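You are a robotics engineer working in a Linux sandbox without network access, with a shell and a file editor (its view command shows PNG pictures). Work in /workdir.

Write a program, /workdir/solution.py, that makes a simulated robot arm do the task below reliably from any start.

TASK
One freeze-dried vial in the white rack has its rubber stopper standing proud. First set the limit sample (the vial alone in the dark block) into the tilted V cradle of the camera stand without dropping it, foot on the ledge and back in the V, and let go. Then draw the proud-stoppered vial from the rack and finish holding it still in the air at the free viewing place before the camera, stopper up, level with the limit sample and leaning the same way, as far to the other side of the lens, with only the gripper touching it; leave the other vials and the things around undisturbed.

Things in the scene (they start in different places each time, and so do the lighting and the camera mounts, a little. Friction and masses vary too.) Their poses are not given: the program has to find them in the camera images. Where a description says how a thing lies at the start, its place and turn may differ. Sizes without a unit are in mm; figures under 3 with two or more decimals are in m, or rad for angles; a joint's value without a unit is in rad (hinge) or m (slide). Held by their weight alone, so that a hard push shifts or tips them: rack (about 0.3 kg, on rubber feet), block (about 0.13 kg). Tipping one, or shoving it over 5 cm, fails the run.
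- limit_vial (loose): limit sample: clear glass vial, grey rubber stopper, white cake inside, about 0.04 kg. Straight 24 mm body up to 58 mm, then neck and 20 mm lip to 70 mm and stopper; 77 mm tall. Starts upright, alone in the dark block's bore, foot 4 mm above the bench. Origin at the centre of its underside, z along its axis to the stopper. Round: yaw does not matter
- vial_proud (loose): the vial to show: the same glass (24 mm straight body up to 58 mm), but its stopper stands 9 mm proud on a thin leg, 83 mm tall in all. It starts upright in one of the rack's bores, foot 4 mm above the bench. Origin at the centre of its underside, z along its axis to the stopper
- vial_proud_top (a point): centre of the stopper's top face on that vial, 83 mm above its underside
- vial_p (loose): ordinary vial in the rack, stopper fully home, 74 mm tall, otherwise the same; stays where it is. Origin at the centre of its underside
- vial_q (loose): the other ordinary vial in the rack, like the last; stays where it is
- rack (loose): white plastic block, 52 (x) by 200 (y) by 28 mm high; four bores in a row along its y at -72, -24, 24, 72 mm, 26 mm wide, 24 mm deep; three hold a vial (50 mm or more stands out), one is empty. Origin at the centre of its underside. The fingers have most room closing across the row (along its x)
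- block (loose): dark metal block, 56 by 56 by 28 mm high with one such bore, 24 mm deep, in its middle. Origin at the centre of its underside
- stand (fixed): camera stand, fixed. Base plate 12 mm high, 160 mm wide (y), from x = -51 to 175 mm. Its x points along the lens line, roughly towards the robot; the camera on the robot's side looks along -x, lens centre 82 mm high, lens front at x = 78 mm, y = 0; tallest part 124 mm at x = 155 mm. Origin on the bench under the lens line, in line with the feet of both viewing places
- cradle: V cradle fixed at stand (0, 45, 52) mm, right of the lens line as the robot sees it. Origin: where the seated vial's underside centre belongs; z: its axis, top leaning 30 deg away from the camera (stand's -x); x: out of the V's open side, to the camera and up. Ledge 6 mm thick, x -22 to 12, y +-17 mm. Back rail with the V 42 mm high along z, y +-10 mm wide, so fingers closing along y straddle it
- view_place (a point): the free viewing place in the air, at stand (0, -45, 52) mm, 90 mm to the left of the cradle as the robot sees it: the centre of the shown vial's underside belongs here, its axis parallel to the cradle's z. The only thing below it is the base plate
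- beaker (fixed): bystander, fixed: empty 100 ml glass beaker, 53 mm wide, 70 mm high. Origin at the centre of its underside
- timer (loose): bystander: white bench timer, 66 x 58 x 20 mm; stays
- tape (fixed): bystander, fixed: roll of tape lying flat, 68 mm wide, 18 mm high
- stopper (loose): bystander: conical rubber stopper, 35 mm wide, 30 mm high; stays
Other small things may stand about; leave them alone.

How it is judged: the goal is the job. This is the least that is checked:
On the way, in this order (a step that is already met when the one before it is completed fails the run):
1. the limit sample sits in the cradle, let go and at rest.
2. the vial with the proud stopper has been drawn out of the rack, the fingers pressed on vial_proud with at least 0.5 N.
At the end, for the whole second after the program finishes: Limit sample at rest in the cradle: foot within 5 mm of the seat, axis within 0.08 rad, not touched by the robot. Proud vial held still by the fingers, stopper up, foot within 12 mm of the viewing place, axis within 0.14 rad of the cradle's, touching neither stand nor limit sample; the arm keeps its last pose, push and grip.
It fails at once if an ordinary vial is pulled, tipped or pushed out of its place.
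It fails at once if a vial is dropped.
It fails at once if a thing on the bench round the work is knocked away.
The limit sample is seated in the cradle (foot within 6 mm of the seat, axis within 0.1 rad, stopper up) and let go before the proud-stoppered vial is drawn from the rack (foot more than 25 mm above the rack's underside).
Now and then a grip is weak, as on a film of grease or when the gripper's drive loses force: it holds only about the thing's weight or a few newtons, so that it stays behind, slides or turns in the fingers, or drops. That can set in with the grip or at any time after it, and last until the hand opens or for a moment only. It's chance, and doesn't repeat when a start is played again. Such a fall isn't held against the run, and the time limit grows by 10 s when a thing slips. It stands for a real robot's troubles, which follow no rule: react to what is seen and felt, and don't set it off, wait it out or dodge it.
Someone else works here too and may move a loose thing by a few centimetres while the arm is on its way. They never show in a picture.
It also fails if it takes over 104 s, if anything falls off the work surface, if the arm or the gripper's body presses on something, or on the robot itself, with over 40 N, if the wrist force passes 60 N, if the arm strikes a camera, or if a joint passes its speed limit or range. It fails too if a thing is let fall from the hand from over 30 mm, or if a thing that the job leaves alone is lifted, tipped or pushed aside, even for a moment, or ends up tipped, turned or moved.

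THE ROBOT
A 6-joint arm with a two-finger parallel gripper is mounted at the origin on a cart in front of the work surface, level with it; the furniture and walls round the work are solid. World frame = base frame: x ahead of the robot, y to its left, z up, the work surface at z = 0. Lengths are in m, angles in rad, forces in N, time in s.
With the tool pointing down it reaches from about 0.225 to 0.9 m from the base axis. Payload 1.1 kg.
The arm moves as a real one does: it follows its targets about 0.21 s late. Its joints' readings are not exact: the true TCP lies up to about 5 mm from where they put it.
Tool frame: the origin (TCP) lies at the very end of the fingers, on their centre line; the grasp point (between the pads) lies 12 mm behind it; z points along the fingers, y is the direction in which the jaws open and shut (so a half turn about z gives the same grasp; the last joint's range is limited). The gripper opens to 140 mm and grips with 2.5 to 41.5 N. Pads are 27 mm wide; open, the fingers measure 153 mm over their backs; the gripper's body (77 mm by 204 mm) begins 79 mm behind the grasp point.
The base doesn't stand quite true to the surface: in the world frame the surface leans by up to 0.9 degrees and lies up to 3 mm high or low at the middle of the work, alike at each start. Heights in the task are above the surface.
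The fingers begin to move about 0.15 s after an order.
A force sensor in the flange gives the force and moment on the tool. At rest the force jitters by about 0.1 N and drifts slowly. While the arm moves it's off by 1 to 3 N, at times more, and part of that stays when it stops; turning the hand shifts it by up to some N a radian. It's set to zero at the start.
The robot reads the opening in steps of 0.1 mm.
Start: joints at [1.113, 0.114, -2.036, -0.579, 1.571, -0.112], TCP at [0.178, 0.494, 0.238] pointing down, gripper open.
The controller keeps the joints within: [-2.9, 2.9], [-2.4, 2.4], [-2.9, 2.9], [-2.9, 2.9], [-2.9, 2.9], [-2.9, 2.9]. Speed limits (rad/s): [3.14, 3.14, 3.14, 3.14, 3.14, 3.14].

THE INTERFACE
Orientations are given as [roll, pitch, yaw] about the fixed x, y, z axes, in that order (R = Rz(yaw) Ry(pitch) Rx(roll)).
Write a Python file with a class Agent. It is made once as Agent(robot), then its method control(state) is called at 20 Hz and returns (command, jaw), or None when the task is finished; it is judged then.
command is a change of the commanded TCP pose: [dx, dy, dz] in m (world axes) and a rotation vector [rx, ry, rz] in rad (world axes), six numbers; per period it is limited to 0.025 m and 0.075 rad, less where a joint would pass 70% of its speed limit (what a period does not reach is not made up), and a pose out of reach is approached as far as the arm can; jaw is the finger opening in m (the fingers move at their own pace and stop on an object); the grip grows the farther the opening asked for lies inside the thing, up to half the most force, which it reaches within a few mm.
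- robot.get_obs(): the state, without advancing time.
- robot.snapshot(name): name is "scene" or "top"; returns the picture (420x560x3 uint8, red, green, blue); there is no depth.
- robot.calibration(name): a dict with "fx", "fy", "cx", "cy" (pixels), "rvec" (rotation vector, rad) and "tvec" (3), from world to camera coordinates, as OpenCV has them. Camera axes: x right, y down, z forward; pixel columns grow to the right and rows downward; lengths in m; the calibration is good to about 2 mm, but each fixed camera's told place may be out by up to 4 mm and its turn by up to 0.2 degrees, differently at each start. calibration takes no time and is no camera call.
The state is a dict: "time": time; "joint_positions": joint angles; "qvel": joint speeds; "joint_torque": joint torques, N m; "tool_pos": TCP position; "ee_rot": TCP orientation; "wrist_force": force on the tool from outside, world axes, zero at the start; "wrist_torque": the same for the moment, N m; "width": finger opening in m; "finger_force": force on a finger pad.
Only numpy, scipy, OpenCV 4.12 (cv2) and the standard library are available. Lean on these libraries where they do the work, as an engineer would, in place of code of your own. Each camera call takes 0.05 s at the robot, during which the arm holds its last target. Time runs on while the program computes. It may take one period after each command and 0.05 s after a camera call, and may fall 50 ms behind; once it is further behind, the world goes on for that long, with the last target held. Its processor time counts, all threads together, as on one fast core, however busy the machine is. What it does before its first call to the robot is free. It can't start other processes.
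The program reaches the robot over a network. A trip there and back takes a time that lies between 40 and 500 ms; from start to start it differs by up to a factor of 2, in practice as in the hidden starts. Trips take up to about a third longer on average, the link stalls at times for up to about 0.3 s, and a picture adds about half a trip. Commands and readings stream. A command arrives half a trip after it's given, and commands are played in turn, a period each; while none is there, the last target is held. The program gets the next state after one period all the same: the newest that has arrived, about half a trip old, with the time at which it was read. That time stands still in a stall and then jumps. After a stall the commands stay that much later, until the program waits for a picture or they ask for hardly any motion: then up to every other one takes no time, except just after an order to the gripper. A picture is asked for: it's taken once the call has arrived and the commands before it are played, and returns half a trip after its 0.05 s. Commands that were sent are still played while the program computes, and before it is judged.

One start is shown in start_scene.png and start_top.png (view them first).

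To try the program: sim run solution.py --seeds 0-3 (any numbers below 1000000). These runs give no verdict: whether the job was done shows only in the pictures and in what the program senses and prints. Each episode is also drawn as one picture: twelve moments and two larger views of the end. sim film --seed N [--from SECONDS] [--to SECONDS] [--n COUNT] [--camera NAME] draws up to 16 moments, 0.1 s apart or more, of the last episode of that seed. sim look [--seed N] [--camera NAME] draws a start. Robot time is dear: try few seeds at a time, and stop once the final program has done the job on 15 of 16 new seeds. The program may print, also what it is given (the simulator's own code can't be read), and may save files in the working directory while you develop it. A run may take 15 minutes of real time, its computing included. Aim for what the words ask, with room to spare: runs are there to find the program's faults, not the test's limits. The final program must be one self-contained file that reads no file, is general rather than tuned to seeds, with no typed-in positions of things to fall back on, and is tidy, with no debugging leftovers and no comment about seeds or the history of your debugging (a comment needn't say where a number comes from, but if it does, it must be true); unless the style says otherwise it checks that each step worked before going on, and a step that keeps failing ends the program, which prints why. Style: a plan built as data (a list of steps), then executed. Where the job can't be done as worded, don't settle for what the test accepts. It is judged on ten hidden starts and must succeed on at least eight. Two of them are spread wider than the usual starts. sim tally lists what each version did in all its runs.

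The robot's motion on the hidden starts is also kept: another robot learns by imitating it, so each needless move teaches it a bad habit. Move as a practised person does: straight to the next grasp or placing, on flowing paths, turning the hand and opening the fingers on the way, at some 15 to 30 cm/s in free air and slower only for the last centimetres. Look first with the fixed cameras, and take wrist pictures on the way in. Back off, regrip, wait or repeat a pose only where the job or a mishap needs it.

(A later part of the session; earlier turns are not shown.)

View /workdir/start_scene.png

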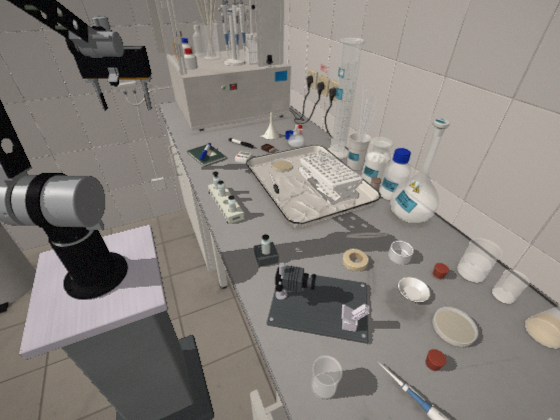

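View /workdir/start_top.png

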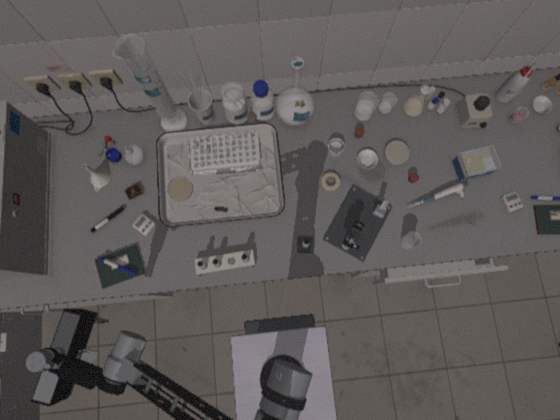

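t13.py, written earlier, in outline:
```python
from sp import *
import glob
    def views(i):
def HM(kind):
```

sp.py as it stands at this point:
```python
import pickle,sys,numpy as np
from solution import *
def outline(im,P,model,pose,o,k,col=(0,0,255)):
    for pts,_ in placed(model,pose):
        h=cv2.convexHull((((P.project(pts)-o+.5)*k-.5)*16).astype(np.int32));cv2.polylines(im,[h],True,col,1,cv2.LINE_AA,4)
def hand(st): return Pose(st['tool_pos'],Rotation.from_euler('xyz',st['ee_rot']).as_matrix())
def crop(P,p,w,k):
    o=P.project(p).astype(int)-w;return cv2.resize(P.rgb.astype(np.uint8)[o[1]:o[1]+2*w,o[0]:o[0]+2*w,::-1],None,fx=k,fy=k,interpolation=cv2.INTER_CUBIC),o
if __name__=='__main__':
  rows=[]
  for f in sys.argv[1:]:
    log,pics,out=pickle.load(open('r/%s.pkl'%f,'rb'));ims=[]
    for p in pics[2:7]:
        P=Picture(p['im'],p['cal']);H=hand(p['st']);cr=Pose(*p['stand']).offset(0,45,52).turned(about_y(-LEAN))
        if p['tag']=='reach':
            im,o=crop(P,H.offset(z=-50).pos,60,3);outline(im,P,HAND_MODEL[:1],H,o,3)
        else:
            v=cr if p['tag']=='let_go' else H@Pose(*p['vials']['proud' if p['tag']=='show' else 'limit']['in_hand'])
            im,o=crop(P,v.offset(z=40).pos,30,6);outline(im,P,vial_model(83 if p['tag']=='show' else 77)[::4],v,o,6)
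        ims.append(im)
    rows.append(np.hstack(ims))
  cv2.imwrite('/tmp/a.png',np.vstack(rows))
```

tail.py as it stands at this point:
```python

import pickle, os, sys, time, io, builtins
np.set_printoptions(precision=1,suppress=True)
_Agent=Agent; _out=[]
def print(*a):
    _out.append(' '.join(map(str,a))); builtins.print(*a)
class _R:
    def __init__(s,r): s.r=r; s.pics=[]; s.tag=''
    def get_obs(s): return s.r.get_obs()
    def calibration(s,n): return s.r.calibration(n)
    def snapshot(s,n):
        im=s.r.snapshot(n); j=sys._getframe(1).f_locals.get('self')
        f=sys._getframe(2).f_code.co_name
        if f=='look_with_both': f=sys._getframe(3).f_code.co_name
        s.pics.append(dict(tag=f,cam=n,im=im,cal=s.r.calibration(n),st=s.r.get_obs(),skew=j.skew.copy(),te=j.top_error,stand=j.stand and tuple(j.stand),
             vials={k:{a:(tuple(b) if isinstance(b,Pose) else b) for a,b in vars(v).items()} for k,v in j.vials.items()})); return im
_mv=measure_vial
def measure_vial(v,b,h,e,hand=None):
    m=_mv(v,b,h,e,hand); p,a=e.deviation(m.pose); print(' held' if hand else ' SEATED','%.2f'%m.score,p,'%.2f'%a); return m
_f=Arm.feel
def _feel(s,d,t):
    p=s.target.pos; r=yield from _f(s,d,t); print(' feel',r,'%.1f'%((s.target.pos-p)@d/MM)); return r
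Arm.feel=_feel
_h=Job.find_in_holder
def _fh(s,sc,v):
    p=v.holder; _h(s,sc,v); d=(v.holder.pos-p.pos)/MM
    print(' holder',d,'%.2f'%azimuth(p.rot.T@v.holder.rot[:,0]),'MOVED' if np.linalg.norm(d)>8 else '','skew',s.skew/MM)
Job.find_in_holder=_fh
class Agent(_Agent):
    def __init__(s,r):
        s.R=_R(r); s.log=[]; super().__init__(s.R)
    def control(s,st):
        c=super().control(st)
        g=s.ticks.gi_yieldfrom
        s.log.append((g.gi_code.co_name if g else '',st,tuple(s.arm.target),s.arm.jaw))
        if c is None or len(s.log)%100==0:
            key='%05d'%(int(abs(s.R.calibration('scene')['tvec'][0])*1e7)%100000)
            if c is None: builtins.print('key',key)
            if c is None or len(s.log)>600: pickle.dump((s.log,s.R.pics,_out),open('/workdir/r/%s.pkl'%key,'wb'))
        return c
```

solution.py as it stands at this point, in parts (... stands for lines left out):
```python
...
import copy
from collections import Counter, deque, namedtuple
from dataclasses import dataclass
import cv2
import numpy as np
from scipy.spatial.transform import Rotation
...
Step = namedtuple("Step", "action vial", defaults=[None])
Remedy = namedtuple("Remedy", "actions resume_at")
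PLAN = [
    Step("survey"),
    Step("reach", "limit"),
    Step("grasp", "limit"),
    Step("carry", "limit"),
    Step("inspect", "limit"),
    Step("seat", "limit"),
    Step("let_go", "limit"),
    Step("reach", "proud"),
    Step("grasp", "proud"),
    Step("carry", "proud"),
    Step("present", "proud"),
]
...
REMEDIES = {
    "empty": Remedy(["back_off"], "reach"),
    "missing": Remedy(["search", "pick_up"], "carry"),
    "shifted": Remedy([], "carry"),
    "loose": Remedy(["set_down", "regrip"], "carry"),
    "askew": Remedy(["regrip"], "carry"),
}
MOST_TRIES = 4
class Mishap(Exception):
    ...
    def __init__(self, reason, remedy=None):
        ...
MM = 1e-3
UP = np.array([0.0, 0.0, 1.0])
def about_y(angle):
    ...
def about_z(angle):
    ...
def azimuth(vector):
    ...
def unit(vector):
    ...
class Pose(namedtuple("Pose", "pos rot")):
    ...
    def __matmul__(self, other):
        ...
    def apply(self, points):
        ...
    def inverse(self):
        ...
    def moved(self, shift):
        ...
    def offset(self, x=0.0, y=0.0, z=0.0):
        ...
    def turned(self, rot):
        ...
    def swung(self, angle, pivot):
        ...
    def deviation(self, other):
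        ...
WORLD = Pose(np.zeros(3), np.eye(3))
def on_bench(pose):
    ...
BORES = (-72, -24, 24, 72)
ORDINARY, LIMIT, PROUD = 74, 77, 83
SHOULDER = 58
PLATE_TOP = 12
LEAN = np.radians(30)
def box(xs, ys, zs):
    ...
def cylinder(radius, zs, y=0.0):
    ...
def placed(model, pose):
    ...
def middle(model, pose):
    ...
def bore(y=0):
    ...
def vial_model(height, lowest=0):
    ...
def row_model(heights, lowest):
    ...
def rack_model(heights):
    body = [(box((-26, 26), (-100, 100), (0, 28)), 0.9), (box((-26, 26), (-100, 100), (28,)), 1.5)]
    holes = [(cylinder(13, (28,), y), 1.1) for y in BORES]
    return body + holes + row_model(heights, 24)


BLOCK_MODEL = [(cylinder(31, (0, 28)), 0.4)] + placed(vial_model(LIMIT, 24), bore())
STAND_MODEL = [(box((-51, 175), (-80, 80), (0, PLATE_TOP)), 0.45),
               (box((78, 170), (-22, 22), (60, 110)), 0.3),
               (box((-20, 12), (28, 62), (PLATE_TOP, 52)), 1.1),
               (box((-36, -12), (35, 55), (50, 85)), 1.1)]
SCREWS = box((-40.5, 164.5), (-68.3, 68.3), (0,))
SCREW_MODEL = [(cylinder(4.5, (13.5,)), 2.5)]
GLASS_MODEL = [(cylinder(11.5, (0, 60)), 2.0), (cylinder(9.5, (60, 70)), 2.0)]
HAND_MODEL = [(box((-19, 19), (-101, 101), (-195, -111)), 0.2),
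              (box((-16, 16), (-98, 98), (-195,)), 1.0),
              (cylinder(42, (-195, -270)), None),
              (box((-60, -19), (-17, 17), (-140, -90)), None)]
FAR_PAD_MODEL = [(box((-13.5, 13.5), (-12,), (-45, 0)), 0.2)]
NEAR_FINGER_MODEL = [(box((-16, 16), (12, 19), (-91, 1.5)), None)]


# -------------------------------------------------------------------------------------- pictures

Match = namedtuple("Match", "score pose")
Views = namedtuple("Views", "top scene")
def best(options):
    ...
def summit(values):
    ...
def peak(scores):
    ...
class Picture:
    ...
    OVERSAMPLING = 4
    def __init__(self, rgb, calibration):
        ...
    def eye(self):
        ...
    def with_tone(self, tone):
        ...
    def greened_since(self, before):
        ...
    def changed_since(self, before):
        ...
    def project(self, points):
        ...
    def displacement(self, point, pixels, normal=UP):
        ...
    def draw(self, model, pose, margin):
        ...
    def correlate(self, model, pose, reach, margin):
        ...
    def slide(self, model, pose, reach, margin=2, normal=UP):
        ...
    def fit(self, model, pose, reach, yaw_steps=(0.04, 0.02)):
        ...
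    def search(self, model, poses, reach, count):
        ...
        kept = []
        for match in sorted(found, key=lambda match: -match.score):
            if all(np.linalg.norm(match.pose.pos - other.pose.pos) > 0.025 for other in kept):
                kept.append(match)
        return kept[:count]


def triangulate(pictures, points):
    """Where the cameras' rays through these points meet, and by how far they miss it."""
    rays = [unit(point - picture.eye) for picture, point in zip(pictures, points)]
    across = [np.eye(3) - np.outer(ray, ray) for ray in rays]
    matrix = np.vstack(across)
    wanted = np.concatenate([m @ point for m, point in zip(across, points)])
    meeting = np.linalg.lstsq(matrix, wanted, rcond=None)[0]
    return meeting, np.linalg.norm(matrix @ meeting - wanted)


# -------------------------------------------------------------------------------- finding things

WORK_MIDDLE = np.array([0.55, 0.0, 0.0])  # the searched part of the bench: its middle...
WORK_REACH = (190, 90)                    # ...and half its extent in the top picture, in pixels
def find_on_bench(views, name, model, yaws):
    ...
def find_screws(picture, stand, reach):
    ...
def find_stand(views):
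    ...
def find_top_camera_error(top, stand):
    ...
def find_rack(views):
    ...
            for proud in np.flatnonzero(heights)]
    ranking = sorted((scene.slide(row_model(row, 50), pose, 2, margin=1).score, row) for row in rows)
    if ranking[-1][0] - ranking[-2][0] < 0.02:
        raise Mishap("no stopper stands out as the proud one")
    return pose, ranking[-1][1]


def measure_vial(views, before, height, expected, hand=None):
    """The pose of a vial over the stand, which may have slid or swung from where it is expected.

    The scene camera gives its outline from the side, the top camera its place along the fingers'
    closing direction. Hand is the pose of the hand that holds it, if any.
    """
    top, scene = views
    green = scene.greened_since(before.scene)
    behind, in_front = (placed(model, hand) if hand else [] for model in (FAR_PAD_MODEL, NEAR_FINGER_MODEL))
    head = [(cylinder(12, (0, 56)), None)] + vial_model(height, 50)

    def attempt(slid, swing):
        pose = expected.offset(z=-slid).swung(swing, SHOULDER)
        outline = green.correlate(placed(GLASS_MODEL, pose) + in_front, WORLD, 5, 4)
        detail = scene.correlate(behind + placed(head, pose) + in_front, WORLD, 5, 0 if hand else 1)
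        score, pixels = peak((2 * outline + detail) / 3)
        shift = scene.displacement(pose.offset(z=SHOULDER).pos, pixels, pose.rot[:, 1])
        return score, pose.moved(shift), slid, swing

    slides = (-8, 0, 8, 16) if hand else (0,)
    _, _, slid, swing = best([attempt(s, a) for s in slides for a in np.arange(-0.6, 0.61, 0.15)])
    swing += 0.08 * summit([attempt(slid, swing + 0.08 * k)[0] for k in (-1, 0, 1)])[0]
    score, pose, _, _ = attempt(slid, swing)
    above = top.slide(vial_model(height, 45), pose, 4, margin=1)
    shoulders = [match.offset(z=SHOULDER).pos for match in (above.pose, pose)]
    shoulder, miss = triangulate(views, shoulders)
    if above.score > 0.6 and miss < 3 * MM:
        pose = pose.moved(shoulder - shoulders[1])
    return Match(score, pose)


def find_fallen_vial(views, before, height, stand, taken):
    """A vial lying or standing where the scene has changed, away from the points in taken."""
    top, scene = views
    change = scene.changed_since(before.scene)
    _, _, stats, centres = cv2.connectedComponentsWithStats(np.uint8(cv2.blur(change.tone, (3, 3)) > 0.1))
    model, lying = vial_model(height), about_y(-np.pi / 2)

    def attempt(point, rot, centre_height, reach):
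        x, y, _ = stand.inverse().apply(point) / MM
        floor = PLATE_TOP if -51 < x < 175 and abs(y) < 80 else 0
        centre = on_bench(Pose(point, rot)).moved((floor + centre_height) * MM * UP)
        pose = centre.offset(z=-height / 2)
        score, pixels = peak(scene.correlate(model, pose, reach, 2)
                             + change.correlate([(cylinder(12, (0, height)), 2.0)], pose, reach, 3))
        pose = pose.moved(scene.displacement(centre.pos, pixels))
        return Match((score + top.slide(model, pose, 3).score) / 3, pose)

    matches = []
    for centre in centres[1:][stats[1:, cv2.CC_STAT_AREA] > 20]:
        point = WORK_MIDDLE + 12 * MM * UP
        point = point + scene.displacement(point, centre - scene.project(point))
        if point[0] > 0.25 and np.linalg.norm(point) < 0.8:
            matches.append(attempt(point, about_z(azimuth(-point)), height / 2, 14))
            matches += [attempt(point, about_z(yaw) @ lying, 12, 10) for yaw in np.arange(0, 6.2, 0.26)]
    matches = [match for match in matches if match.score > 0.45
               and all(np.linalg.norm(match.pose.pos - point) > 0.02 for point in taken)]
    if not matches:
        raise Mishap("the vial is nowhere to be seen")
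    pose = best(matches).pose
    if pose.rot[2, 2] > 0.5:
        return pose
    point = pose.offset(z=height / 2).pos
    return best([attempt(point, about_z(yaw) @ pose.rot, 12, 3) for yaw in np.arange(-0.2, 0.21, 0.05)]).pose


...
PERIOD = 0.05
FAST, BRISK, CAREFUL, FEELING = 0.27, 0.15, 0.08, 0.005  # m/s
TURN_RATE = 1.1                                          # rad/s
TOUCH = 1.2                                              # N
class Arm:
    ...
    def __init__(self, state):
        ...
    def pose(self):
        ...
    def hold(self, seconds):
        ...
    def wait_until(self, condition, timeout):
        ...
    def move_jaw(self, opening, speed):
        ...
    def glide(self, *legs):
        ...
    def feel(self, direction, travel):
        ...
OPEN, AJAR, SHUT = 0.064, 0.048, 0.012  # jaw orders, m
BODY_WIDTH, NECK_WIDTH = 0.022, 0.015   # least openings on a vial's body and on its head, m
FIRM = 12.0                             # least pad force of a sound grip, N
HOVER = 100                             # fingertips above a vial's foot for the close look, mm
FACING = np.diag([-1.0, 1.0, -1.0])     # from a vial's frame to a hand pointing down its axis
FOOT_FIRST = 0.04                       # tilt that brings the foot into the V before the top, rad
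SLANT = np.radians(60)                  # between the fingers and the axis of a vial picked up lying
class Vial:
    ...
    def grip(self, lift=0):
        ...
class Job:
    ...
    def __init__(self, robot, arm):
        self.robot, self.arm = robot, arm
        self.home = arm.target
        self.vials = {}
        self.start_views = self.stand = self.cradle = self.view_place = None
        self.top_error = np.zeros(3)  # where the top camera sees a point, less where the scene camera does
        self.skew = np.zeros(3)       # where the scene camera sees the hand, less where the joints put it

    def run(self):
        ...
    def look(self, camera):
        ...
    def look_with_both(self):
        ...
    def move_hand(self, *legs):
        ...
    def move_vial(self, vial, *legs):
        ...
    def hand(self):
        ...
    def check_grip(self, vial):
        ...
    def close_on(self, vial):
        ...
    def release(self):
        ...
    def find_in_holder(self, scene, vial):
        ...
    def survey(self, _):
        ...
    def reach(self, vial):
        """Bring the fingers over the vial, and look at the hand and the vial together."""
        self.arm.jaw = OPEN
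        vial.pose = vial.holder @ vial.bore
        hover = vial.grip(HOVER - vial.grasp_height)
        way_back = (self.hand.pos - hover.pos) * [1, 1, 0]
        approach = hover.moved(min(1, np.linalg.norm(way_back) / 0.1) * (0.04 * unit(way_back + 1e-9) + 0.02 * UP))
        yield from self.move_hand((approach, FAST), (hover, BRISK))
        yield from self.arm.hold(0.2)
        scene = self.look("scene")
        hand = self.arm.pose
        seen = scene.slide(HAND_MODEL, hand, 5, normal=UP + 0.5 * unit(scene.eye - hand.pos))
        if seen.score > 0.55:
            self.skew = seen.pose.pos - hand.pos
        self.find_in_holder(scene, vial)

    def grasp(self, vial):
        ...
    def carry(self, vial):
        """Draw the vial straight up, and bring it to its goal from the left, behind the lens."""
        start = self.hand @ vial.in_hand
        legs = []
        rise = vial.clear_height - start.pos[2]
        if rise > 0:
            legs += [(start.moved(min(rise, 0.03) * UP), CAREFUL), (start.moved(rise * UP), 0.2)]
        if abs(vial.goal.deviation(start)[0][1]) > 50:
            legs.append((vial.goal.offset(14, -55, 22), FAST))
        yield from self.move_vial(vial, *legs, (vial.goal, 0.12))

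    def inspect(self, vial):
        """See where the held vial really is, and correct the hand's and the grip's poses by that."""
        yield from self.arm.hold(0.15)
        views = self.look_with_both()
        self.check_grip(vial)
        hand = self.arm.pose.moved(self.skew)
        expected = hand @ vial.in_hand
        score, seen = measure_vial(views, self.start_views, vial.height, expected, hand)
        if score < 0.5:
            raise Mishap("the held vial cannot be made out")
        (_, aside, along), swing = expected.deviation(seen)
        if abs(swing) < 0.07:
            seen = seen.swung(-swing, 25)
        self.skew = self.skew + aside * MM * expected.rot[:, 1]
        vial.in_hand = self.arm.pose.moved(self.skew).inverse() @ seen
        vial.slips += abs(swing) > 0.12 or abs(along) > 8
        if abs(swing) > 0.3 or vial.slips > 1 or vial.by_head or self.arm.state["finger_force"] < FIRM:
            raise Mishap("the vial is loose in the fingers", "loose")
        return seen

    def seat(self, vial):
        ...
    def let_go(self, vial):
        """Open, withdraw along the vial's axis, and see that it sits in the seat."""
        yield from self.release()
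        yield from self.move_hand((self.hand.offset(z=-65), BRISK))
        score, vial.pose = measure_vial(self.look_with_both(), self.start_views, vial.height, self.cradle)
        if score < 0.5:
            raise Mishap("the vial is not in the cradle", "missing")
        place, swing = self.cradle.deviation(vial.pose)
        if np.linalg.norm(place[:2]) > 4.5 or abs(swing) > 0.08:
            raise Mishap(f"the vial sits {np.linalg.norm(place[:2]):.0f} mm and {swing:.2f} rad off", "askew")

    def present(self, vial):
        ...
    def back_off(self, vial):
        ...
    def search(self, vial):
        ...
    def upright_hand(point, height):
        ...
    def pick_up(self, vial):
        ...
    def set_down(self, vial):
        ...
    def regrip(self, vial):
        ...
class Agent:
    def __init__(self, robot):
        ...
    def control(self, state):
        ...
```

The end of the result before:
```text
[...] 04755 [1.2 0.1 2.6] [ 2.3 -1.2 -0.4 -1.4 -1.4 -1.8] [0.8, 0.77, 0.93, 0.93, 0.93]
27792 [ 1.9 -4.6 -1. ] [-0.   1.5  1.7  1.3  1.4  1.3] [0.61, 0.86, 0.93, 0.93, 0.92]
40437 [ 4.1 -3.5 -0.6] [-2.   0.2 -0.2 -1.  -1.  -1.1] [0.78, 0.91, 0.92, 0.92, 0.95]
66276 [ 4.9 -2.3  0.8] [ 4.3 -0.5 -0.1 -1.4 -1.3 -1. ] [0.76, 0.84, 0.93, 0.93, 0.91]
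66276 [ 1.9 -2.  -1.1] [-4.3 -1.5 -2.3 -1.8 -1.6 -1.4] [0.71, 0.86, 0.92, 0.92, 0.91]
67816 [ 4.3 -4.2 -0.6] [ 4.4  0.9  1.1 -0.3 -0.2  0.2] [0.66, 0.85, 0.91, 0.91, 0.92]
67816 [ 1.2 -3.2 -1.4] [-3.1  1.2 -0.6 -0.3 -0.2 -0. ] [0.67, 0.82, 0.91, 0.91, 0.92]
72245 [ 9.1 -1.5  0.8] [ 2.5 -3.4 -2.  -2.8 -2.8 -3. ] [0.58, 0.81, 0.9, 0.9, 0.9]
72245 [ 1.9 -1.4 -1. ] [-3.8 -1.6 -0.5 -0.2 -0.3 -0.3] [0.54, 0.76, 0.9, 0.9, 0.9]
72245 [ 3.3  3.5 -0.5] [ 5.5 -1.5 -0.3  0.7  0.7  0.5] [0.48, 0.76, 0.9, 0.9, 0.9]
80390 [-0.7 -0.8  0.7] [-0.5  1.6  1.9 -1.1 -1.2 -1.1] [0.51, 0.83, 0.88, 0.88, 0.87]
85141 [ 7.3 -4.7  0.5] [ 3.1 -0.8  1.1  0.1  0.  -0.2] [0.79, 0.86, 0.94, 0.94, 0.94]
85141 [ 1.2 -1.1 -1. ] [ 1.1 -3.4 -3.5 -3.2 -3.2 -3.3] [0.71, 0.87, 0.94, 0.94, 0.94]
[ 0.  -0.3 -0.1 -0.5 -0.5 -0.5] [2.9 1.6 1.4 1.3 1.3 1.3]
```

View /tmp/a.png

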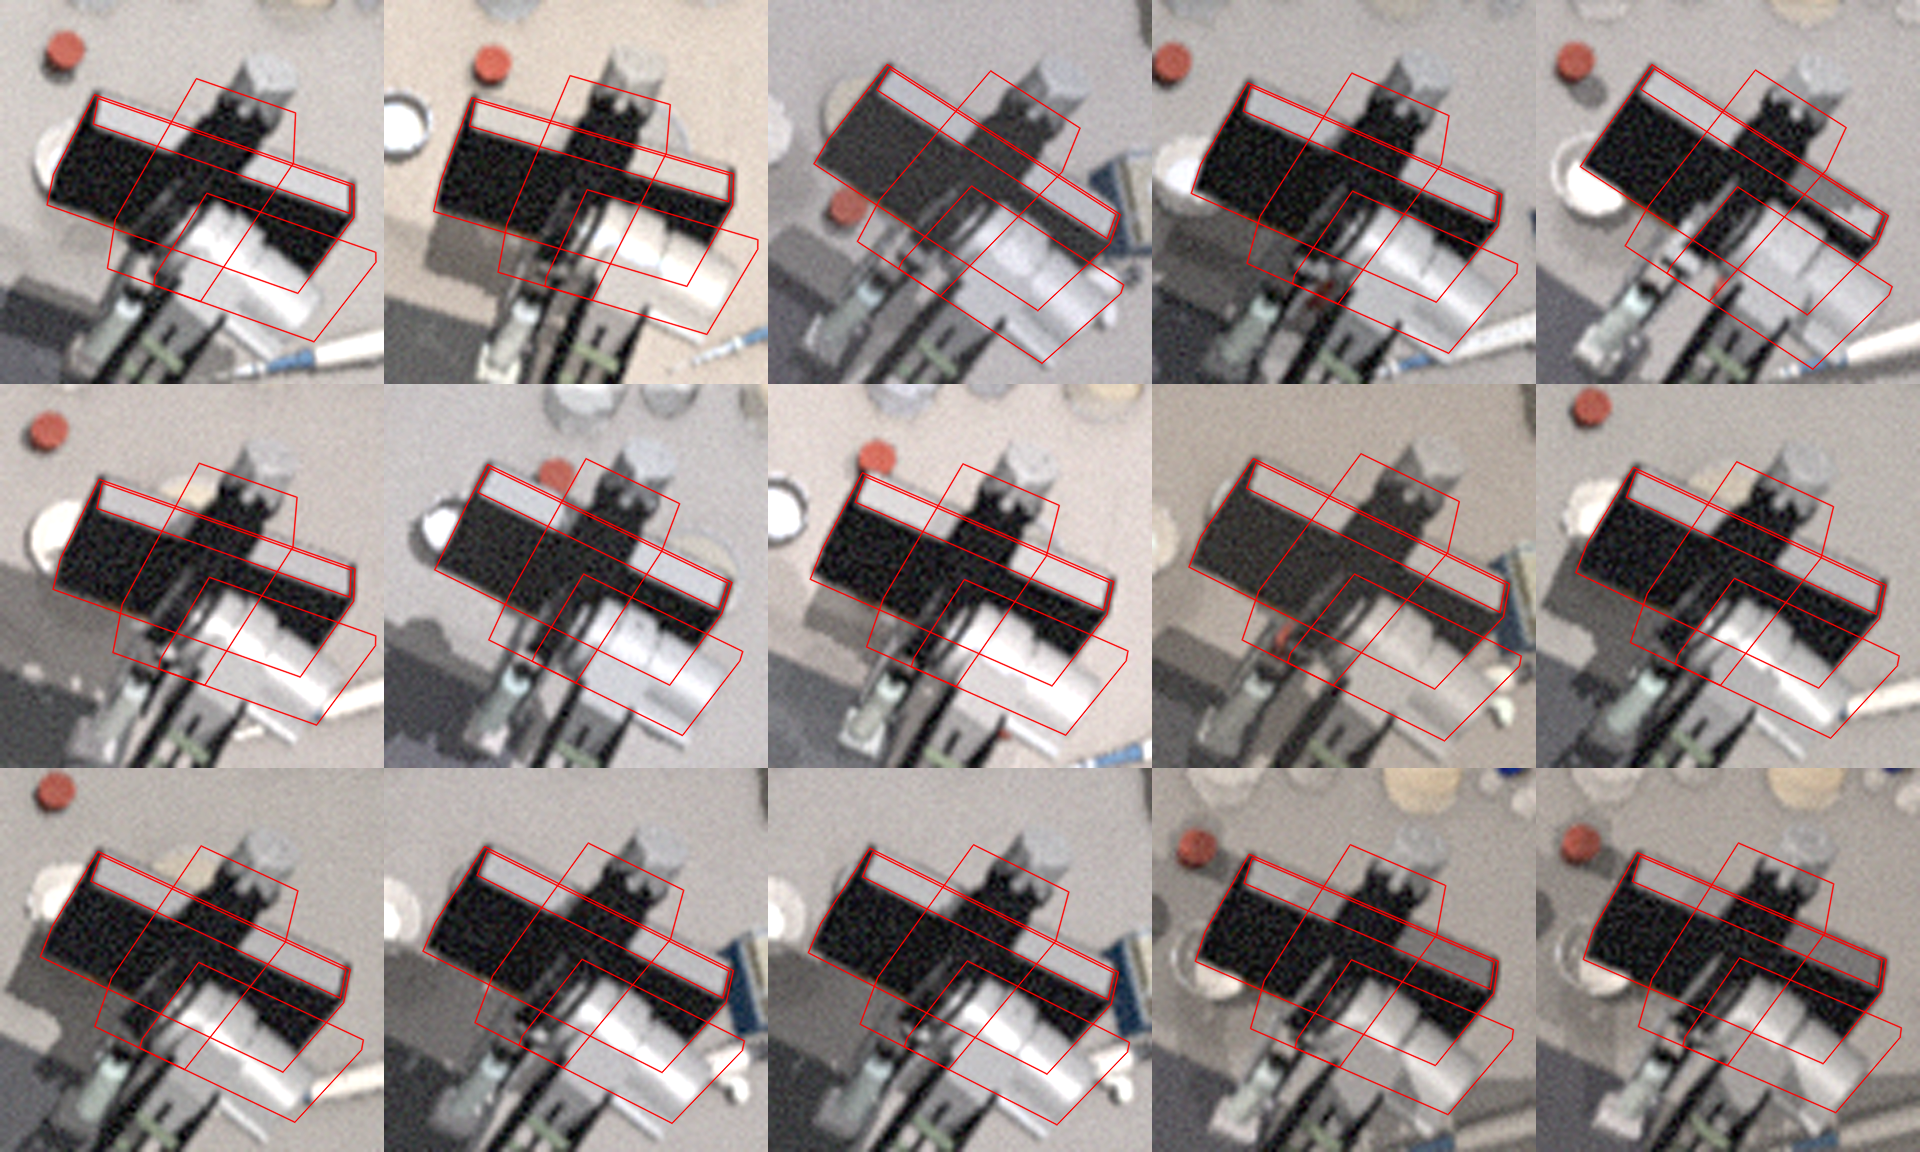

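```bash
cd /workdir; cat > t14.py <<'E'
from t13 import *
import t13
R=[]
for f in sorted(glob.glob('r1/*.pkl'))+sorted(glob.glob('r/*.pkl')):
    log,pics,out=pickle.load(open(f,'rb'))
    B=Views(*[Picture(p['im'],p['cal']) for p in pics[:2]]);S=Pose(*pics[2]['stand']);cr=S.offset(0,45,52).turned(about_y(-LEAN));te=find_top_camera_error(B.top,S)
    L=[p for p in pics if p['tag']=='let_go']
    for i in range(0,len(L),2):
        a,b=sorted(L[i:i+2],key=lambda p:p['cam'],reverse=True)
        top=Picture(a['im'],a['cal']);top.view=top.view@WORLD.moved(te);V=Views(top,Picture(b['im'],b['cal']))
        m=measure_vial(V,B,77,cr).pose;r=[]
        s=V.scene.slide(vial_model(77,50),m,2,1,m.rot[:,1]).pose
        for model in(vial_model(77,45),[(cylinder(11,(40,56)),1.7),(cylinder(11,(57,62)),2.3),(cylinder(9,(70,77)),.7)],[(cylinder(11,(45,56)),1.2),(cylinder(11,(57,62)),1.7),(cylinder(9.5,(72,77)),.35)]):
            t=top.slide(model,m,3,1);p,miss=triangulate(V,[t.pose.offset(z=65).pos,s.offset(z=65).pos])
            r.append(np.r_[(p-cr.pos)@cr.rot/MM-[0,0,65],miss/MM,t.score*10])
        R.append(r);print(f[-9:-4],cr.deviation(m)[0],'%.2f'%cr.deviation(m)[1],*r)
R=np.array(R);print(R.mean(0),R.std(0))
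E
python3 t14.py
```

```text
14687 [ 0.9 -1.9  1. ] -0.02 [-0.2 -1.9  1.2  0.1  7.5] [ 1.2 -1.1  1.8  0.4  8. ] [ 0.9 -1.3  1.5  0.5  8.6]
21807 [ 6.1 -2.1  2.6] -0.07 [ 0.8 -2.1  1.4  0.9  8.9] [ 1.7 -1.5  1.7  0.4  8.6] [ 1.3 -1.9  1.2  0.3  9.2]
35422 [ 2.4 -3.3  1.3] -0.01 [ 1.3 -3.   1.4  0.3  9.1] [ 1.6 -2.9  1.3  0.1  8.7] [ 1.5 -3.   1.1  0.2  9.4]
58652 [ 3.5 -4.8  2.2] -0.02 [ 2.  -4.8  2.1  0.7  9. ] [ 2.6 -4.4  2.4  0.5  8.1] [ 2.3 -4.8  1.9  0.2  9. ]
88404 [ 2.5 -4.6  0.8] -0.01 [ 1.9 -4.5  1.3  0.1  8.8] [ 1.3 -5.3  0.3  0.7  7.5] [ 1.8 -4.8  0.7  0.7  8.7]
94003 [-0.3  0.7  0.8] 0.01 [1.1 0.6 1.6 0.6 8.8] [1.6 0.8 1.7 1.  7.4] [1.4 0.6 1.5 1.1 8.5]
04755 [ 2.9 -3.   2.1] -0.02 [ 1.6 -3.   1.8  0.5  7.8] [ 1.9 -3.   1.6  0.9  7.6] [ 1.8 -3.   1.5  0.9  8.4]
27792 [0.7 0.2 1.2] -0.01 [0.5 0.4 1.3 1.6 9.2] [1.1 0.7 1.4 1.2 8.4] [0.9 0.6 1.3 1.2 9.3]
40437 [2.7 1.5 1.8] -0.01 [1.7 1.5 1.8 0.6 9. ] [1.7 1.3 1.3 0.  9.2] [1.9 1.4 1.3 0.1 9.5]
66276 [ 2.  -4.6  0.8] -0.01 [ 1.  -4.7  0.7  1.   8.6] [ 1.4 -4.4  0.9  0.9  9. ] [ 1.3 -4.5  0.8  0.8  9.2]
66276 [1.1 3.6 0.6] 0.00 [1.4 3.8 0.6 0.9 8.9] [1.9 4.2 0.8 0.7 8.9] [1.5 3.9 0.5 0.7 9.4]
67816 [ 1.4 -5.   0.1] -0.01 [ 1.  -4.6  0.8  0.1  9. ] [ 1.3 -4.6  0.5  0.4  7.9] [ 1.1 -4.8  0.3  0.5  9. ]
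67816 [-0.2  2.4 -0.1] 0.02 [1.7 2.5 0.8 0.7 8.4] [1.7 2.2 0.3 1.3 6.8] [1.7 2.2 0.4 1.2 8.2]
72245 [ 5.1 -2.3  1.6] -0.02 [ 3.6 -2.4  1.7  1.1  9.5] [ 3.3 -3.   0.9  1.8  7.9] [ 3.5 -2.8  1.1  1.8  9.3]
72245 [3.8 3.2 1.7] -0.01 [3.3 3.1 1.8 1.1 9.2] [3.1 2.6 1.1 1.8 7.7] [3.4 2.9 1.4 1.7 8.9]
72245 [ 4.4 -0.   1.6] -0.04 [2.2 0.1 1.9 0.9 9.3] [ 1.6 -0.7  0.8  1.7  7.5] [ 2.2 -0.2  1.3  1.6  8.9]
80390 [-1.7 -0.6  1.2] 0.03 [ 0.4 -0.7  1.3  0.2  8.4] [2.  0.4 2.1 0.5 6.8] [ 1.  -0.4  1.4  0.6  8.3]
85141 [ 3.8 -4.9  1.3] -0.01 [ 3.  -5.1  1.4  2.7  8.5] [ 3.5 -4.7  1.5  2.3  8.7] [ 3.6 -4.6  1.6  2.4  9.2]
85141 [ 1.9 -2.   2.1] 0.01 [ 1.8 -2.5  1.4  2.8  8.8] [ 2.2 -2.1  1.5  2.4  8.7] [ 2.2 -2.   1.7  2.6  9.3]
[[ 1.6 -1.4  1.4  0.9  8.8]
 [ 1.9 -1.3  1.3  1.   8.1]
 [ 1.9 -1.4  1.2  1.   9. ]] [[1.  2.8 0.4 0.7 0.5]
 [0.7 2.7 0.6 0.7 0.7]
 [0.8 2.7 0.5 0.7 0.4]]
```

```bash
cd /workdir; python3 - <<'E'
s=open('solution.py').read()
def rep(a,b):
    global s
    assert s.count(a)==1,a
    s=s.replace(a,b)
rep('SCREW_MODEL = [(cylinder(4.5, (13.5,)), 2.5)]','SCREW_MODEL = [(cylinder(4.5, (12.5,)), 2.5)]')
a=s.index('HAND_MODEL = [');b=s.index('FAR_PAD_MODEL')
s=s[:a]+'''HAND_BODY = [(box((-19, 19), (-101, 101), (-194, -110)), 0.2), (box((-16, 16), (-98, 98), (-194,)), 1.0)]
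HAND_FROM_SIDE = HAND_BODY + [(cylinder(42, (-194, -270)), None), (box((-60, -19), (-17, 17), (-140, -90)), None)]
HAND_FROM_TOP = HAND_BODY + [(box((-30, 30), (-38, 38), (-230, -80)), None),
                             (box((-30, -19), (0, 130), (-180, -80)), None)]
'''+s[b:]
rep('scene.slide(HAND_MODEL,','scene.slide(HAND_FROM_SIDE,')
a=s.index('def triangulate');b=s.index('# ------',a)
s=s[:a]+'''def triangulate(pictures, points):
    """The point nearest to the cameras' rays through these points."""
    rays = [unit(point - picture.eye) for picture, point in zip(pictures, points)]
    across = [np.eye(3) - np.outer(ray, ray) for ray in rays]
    return np.linalg.solve(sum(across), sum(matrix @ point for matrix, point in zip(across, points)))


'''+s[b:]
a=s.index('def measure_vial');b=s.index('    behind, in_front')
s=s[:a]+'''def measure_vial(scene, before, height, expected, hand=None):
    """The pose of a vial over the stand, which may have slid or swung in its expected xz plane.

    Before is a picture without the vial, and hand the pose of the hand that holds it, if any.
    """
    green = scene.greened_since(before)
'''+s[b:]
a=s.index('    score, pose, _, _ = attempt(slid, swing)');b=s.index('def find_fallen_vial')
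s=s[:a]+'''    return Match(*attempt(slid, swing)[:2])


def measure_free_vial(views, before, height, expected):
    """As measure_vial, with the top camera adding the vial's place across that plane."""
    score, pose = measure_vial(views.scene, before.scene, height, expected)
    above = views.top.slide(vial_model(height, 45), pose, 4, margin=1)
    if above.score > 0.6:
        shoulders = [seen.offset(z=SHOULDER).pos for seen in (above.pose, pose)]
        pose = pose.moved(triangulate(views, shoulders) - shoulders[1])
    return Match(score, pose)


'''+s[b:]
a=s.index('        hand = self.arm.pose.moved(self.skew)\n');b=s.index('        vial.slips +=')
s=s[:a]+'''        above = views.top.slide(HAND_FROM_TOP, self.arm.pose.moved(self.skew), 4)
        if above.score > 0.7:
            self.skew = self.skew_at_stand = above.pose.pos - self.arm.pose.pos
        hand = self.arm.pose.moved(self.skew)
        expected = hand @ vial.in_hand
        score, seen = measure_vial(views.scene, self.start_views.scene, vial.height, expected, hand)
        if score < 0.5:
            raise Mishap("the held vial cannot be made out")
        (_, _, along), swing = expected.deviation(seen)
        if abs(swing) < 0.07:
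            seen = seen.swung(-swing, 25)
        vial.in_hand = hand.inverse() @ seen
'''+s[b:]
rep('measure_vial(self.look_with_both()','measure_free_vial(self.look_with_both()')
rep('''where the joints put it
''','''where the joints put it
        self.skew_at_stand = None     # the same, as last measured over the stand
''')
rep('''        start = self.hand @ vial.in_hand
        legs = []
''','''        if self.skew_at_stand is not None:
            self.skew = self.skew_at_stand
        start = self.hand @ vial.in_hand
        legs = []
''')
open('solution.py','w').write(s)
s=open('tail.py').read()
a=s.index('_mv=');b=s.index('_f=Arm')
s=s[:a]+'''_mv=measure_vial
def measure_vial(v,b,h,e,hand=None):
    m=_mv(v,b,h,e,hand); p,a=e.deviation(m.pose); L=sys._getframe(1).f_locals
    if hand: print(' held %.2f %.2f'%(m.score,L['above'].score),p,'%.2f'%a,'vs goal',L['vial'].goal.deviation(m.pose)[0])
    return m
_mf=measure_free_vial
def measure_free_vial(v,b,h,e):
    m=_mf(v,b,h,e); p,a=e.deviation(m.pose); print(' SEATED','%.2f'%m.score,p,'%.2f'%a); return m
'''+s[b:]
open('tail.py','w').write(s)
E
cat > go.sh <<'E'
#!/bin/bash
cat solution.py tail.py $2 > dev.py; sim run dev.py --seeds $1 | grep -v -e drawn -e printed | sed 's/(forces smoothed.*limit)//;s/of it while.*//;s/: the limit sample is seated.*//'
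E
chmod +x go.sh; mv r r3; mkdir r; ./go.sh 18-25
```

```text
seed 18: ran (30.4 s, 1.18 s 
  peaks : {'wrist_N': 8.29, 'joint_speed': 0.27}
     holder [-0.4 -0.2  0.1] -0.00  skew [ 0.8 -0.4 -0. ]
     held 0.93 0.92 [-1.  -0.   0.6] -0.04 vs goal [ 0.6 -4.1  0.6]
     feel True 7.7
     feel True 6.0
     SEATED 0.94 [-1.4 -0.8 -0.1] 0.00
     holder [0.7 1.1 0.1] -0.01  skew [ 2.5 -4.  -1. ]
     held 0.90 0.93 [ 4.3  0.  -1.6] -0.04 vs goal [ 4.2 -0.4 -0.7]
    Done
    key 66276
seed 19: ran (29.32 s, 1.2 s 
  peaks : {'wrist_N': 7.36, 'joint_speed': 0.31}
     holder [0.4 1.3 0.1] -0.00  skew [-3.1  0.8 -0.2]
     held 0.89 0.91 [-1.6  0.   0.7] -0.02 vs goal [ 0.7 -4.5  0.3]
     feel True 7.4
     feel True 5.4
     SEATED 0.89 [ 0.1 -1.1  0. ] -0.01
     holder [0.4 0.7 0. ] -0.00  skew [-2.9 -2.3 -1. ]
     held 0.91 0.93 [ 0.6  0.  -2.4] -0.02 vs goal [ 1.2 -1.  -1.8]
    Done
    key 67816
seed 20: ran (51.67 s, 1.62 s 
  peaks : {'wrist_N': 8.93, 'joint_speed': 0.61}
     holder [ 0.3  0.2 -0. ] 0.00  skew [1.  2.6 0.9]
     held 0.69 0.88 [-5.2 -0.  -2.5] 0.02 vs goal [-5.6 -2.6 -1.3]
     feel False 13.0
    15.0 s, seat limit: the V is not felt
     held 0.57 0.88 [10.5 -0.  -0.8] -0.13 vs goal [10.   0.8  0.2]
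     feel False 13.0
    21.6 s, seat limit: the V is not felt
     held 0.65 0.88 [ 8.6 -0.   1.5] -0.15 vs goal [ 9.1 -0.7  2. ]
    23.1 s, inspect limit: the vial is loose in the fingers
     feel True 5.0
     held 0.67 0.89 [-0.  -0.  -3.1] -0.06 vs goal [ 0.5 -2.  -2.5]
     feel True 7.9
     feel True 8.5
     SEATED 0.78 [-1.   1.   0.2] 0.02
     holder [-2.4 -0.6 -0. ] 0.06  skew [-0.3  0.2  0.1]
     held 0.83 0.86 [ 2.7 -0.  -2.7] -0.08 vs goal [ 3.6 -1.3 -2.3]
     held 0.76 0.86 [ 3.6  0.  -1.2] -0.04 vs goal [ 3.2  0.6 -0.2]
    Done
    key 80390
seed 21: ran (29.37 s, 1.15 s 
  peaks : {'wrist_N': 6.35, 'joint_speed': 0.27}
     holder [ 0.5  0.3 -0. ] -0.00  skew [2.1 8.5 2.7]
     held 0.94 0.94 [ 1.5 -0.   1. ] -0.08 vs goal [ 0.3 -2.   2.5]
     feel True 4.7
     feel True 4.0
     SEATED 0.91 [1.1 0.1 1.2] -0.02
     holder [-0.4  0.2 -0. ] -0.01  skew [2.9 7.6 2.7]
     held 0.84 0.96 [5.3 0.  0.2] -0.06 vs goal [ 5.9 -1.4  0.7]
    Done
    key 04755
seed 22: ran (30.87 s, 1.14 s 
  peaks : {'wrist_N': 8.84, 'joint_speed': 0.31}
     holder [-0.1  0.2  0. ] -0.00  skew [-2.5 -0.  -0.3]
     held 0.86 0.93 [0.8 0.  0.3] -0.04 vs goal [ 3.7 -3.7 -0.4]
     feel True 7.0
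     feel True 5.6
     SEATED 0.77 [3.1 0.7 2. ] -0.04
     holder [-0.2  0.3  0. ] 0.00  skew [-0.2 -1.9 -0.6]
     held 0.92 0.94 [-1.3 -0.  -1. ] -0.01 vs goal [-1.6 -1.4  0.1]
    Done
    key 27792
seed 23: ran (30.07 s, 1.12 s 
  peaks : {'wrist_N': 6.99, 'joint_speed': 0.31}
     holder [-0.3  0.2 -0. ] -0.00  skew [-1.6  1.4  0.3]
     held 0.89 0.90 [ 1.5 -0.  -3.1] -0.03 vs goal [ 1.9 -5.2 -2.4]
     feel True 7.9
     feel True 8.6
     SEATED 0.93 [2.2 1.  0.8] -0.01
     holder [-1.1  0.1 -0. ] 0.01  skew [0.6 0.9 0.3]
     held 0.88 0.92 [ 2.3  0.  -0.2] -0.03 vs goal [ 3.4  0.3 -0. ]
    Done
    key 72245
seed 24: ran (29.32 s, 1.1 s 
  peaks : {'wrist_N': 11.38, 'joint_speed': 0.3}
     holder [ 0.4 -0.3  0.1] 0.00  skew [-3.5 -2.3 -1. ]
     held 0.93 0.94 [-1.1 -0.  -1.5] -0.02 vs goal [ 1.1 -7.4 -1.7]
     feel True 8.1
     feel True 6.9
     SEATED 0.85 [-1.2 -0.9 -0.1] 0.01
     holder [-0.1  0.4  0.1] 0.00  skew [-3.3 -4.9 -2. ]
     held 0.91 0.94 [-1.6 -0.  -3.3] -0.03 vs goal [-1.3 -1.6 -2.6]
    Done
    key 85141
seed 25: ran (31.02 s, 1.12 s 
  peaks : {'wrist_N': 7.71, 'joint_speed': 0.31}
     holder [-0.1 -0.3  0. ] -0.00  skew [-2.2 -2.8 -1. ]
     held 0.83 0.95 [-1.1  0.  -2.3] -0.01 vs goal [ 0.5 -4.3 -2.3]
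     feel True 7.5
     feel True 7.2
     SEATED 0.90 [-1.  -0.4  0.2] 0.01
     holder [-0.   0.6  0. ] -0.00  skew [-0.8 -4.8 -1.6]
     held 0.89 0.94 [-1.7 -0.  -3.2] -0.01 vs goal [-2.  -1.8 -2.2]
    Done
    key 32814
8 run
```

```bash
cd /workdir; cat > t15.py <<'E'
from sp import *
np.set_printoptions(precision=1,suppress=True,linewidth=200)
ims=[]
for f in sys.argv[1:]:
    log,pics,out=pickle.load(open('r/%s.pkl'%f,'rb'))
    B=Picture(pics[1]['im'],pics[1]['cal']);cr=Pose(*pics[2]['stand']).offset(0,45,52).turned(about_y(-LEAN))
    for a,b in zip(pics[2:],pics[3:]):
        if a['cam']=='top' and a['tag']=='inspect':
            top=Picture(a['im'],a['cal']);top.view=top.view@WORLD.moved(a['te']);sc=Picture(b['im'],b['cal'])
            v=b['vials']['limit' if abs(cr.deviation(hand(b['st']))[0][1])<45 else 'proud']
            H=top.slide(HAND_FROM_TOP,hand(b['st']).moved(b['skew']),4).pose
            m=measure_vial(sc,B,v['height'],H@Pose(*v['in_hand']),H)
            im,o=crop(sc,m.pose.offset(z=40).pos,27,6)
            g=sc.greened_since(B).tone;g=cv2.cvtColor(cv2.resize(np.clip(80+1500*g[o[1]:o[1]+54,o[0]:o[0]+54],0,255).astype(np.uint8),None,fx=6,fy=6,interpolation=2),8)
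            for I in(im,g):
              for pts,_ in placed(vial_model(v['height'])[::4],m.pose)+placed(FAR_PAD_MODEL,H):
                for q in cv2.convexHull(((sc.project(pts)-o+.5)*6).astype(np.int32))[:,0]: cv2.circle(I,tuple(q),1,(0,0,255),-1)
            ims.append(np.vstack([im,g]))
cv2.imwrite('/tmp/a.png',np.hstack(ims[:6]))
for t,st,tg,j in log[::3]:
    if t=='seat' and st['time']<16: print('%.2f'%st['time'],cr.deviation(Pose(*tg))[0],cr.deviation(hand(st))[0],st['wrist_force']@cr.rot,'%.1f %.1f'%(st['width']*1e3,st['finger_force']))
q=np.array([l[1]['qvel'] for l in log]);i=np.abs(q).max(1).argmax();print(log[i][0],log[i][1]['time'],q[i])
E
python3 t15.py 80390
```

View /tmp/a.png

```text
10.21 [13.3  2.8 59.8] [13.6  1.9 60.8] [-9.9  1.6  2.2] 23.6 14.3
10.36 [12.9  3.1 56.8] [13.6  2.  60.8] [-9.7  1.7  2.1] 23.6 14.3
10.50 [12.2  3.8 50.4] [13.6  2.  60.8] [-9.8  1.7  2.2] 23.6 14.3
10.65 [11.7  4.3 45.9] [13.1  2.4 60.8] [-9.6  1.6  2.5] 23.6 14.3
10.80 [11.6  4.4 45.1] [12.7  2.8 57. ] [-8.9  2.1  2.5] 23.6 14.3
10.95 [11.1  4.4 45. ] [12.4  3.2 50.9] [-9.7  2.   2.1] 23.6 14.3
11.10 [10.3  4.4 45. ] [12.   3.5 47.2] [-9.2  3.1  1.9] 23.6 14.3
11.25 [ 9.6  4.4 45. ] [11.7  3.7 46.3] [-8.9  2.3  2.6] 23.6 14.3
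11.41 [ 8.8  4.4 45. ] [11.3  3.7 45.6] [-9.4  2.5  2.9] 23.6 14.3
11.55 [ 8.1  4.4 45. ] [10.9  3.7 44.9] [-9.6  2.3  2.4] 23.6 14.3
11.69 [ 7.3  4.4 45. ] [10.   4.1 45.4] [-9.8  1.3  2.6] 23.6 14.3
11.86 [ 6.6  4.4 45. ] [ 9.   4.4 45.7] [-9.3  1.5  1.9] 23.6 14.3
12.01 [ 5.8  4.4 45. ] [ 8.3  4.5 45.7] [-9.4  2.   2.1] 23.6 14.3
12.16 [ 5.1  4.4 45. ] [ 7.5  4.1 45.7] [-9.6  2.3  2.1] 23.6 14.3
12.31 [ 4.3  4.4 45. ] [ 6.7  3.8 45.8] [-9.3  2.5  2.1] 23.6 14.3
12.45 [ 3.6  4.4 45. ] [ 6.   3.7 45.8] [-8.9  2.4  1.6] 23.6 14.3
12.61 [ 2.8  4.4 45. ] [ 5.2  3.7 45.8] [-9.   2.2  1.6] 23.6 14.3
12.76 [ 2.1  4.4 45. ] [ 4.5  3.7 45.8] [-9.1  2.1  1.6] 23.6 14.3
12.90 [ 1.3  4.4 45. ] [ 3.8  3.6 45.8] [-9.   2.3  1.9] 23.6 14.3
13.05 [ 0.6  4.4 45. ] [ 3.   3.7 45.8] [-8.9  1.7  1.8] 23.6 14.3
13.20 [-0.2  4.4 45. ] [ 2.3  3.6 45.8] [-8.4  1.8  2. ] 23.6 14.3
13.36 [-0.9  4.4 45. ] [ 1.5  3.6 45.8] [-8.1  1.5  2. ] 23.6 14.3
13.51 [-1.4  4.4 45. ] [ 0.7  3.6 45.8] [-8.1  1.3  2.5] 23.6 14.3
13.66 [-1.4  4.4 45. ] [-0.   3.6 45.8] [-8.   1.4  2.6] 23.6 14.3
13.80 [-1.4  4.4 45. ] [-0.7  3.6 45.8] [-8.4  1.5  2.5] 23.6 14.3
13.94 [-1.4  4.4 45. ] [-1.1  3.7 45.7] [-8.3  1.5  2.4] 23.6 14.3
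14.10 [-1.4  4.4 45. ] [-1.1  3.7 45.7] [-8.4  1.6  2.2] 23.6 14.3
14.25 [-1.4  4.4 45. ] [-1.2  3.7 45.7] [-8.3  1.5  2.4] 23.6 14.3
14.40 [-1.4  4.4 45. ] [-1.2  3.7 45.8] [-8.5  1.5  2.4] 23.6 14.3
14.55 [-1.4  4.4 45. ] [-1.2  3.7 45.8] [-8.3  1.4  2.3] 23.6 14.3
14.71 [-1.4  4.4 45. ] [-1.2  3.7 45.8] [-8.4  1.4  2.3] 23.6 14.3
14.85 [-1.4  4.4 45. ] [-1.2  3.7 45.8] [-8.3  1.5  2.5] 23.6 14.3
15.90 [18.5  4.4 62. ] [13.6  3.  62.2] [-9.4  1.6  2.4] 23.6 14.3
set_down 24.4833 [-0.  -0.1 -1.  -1.9  0.3 -0. ]
```

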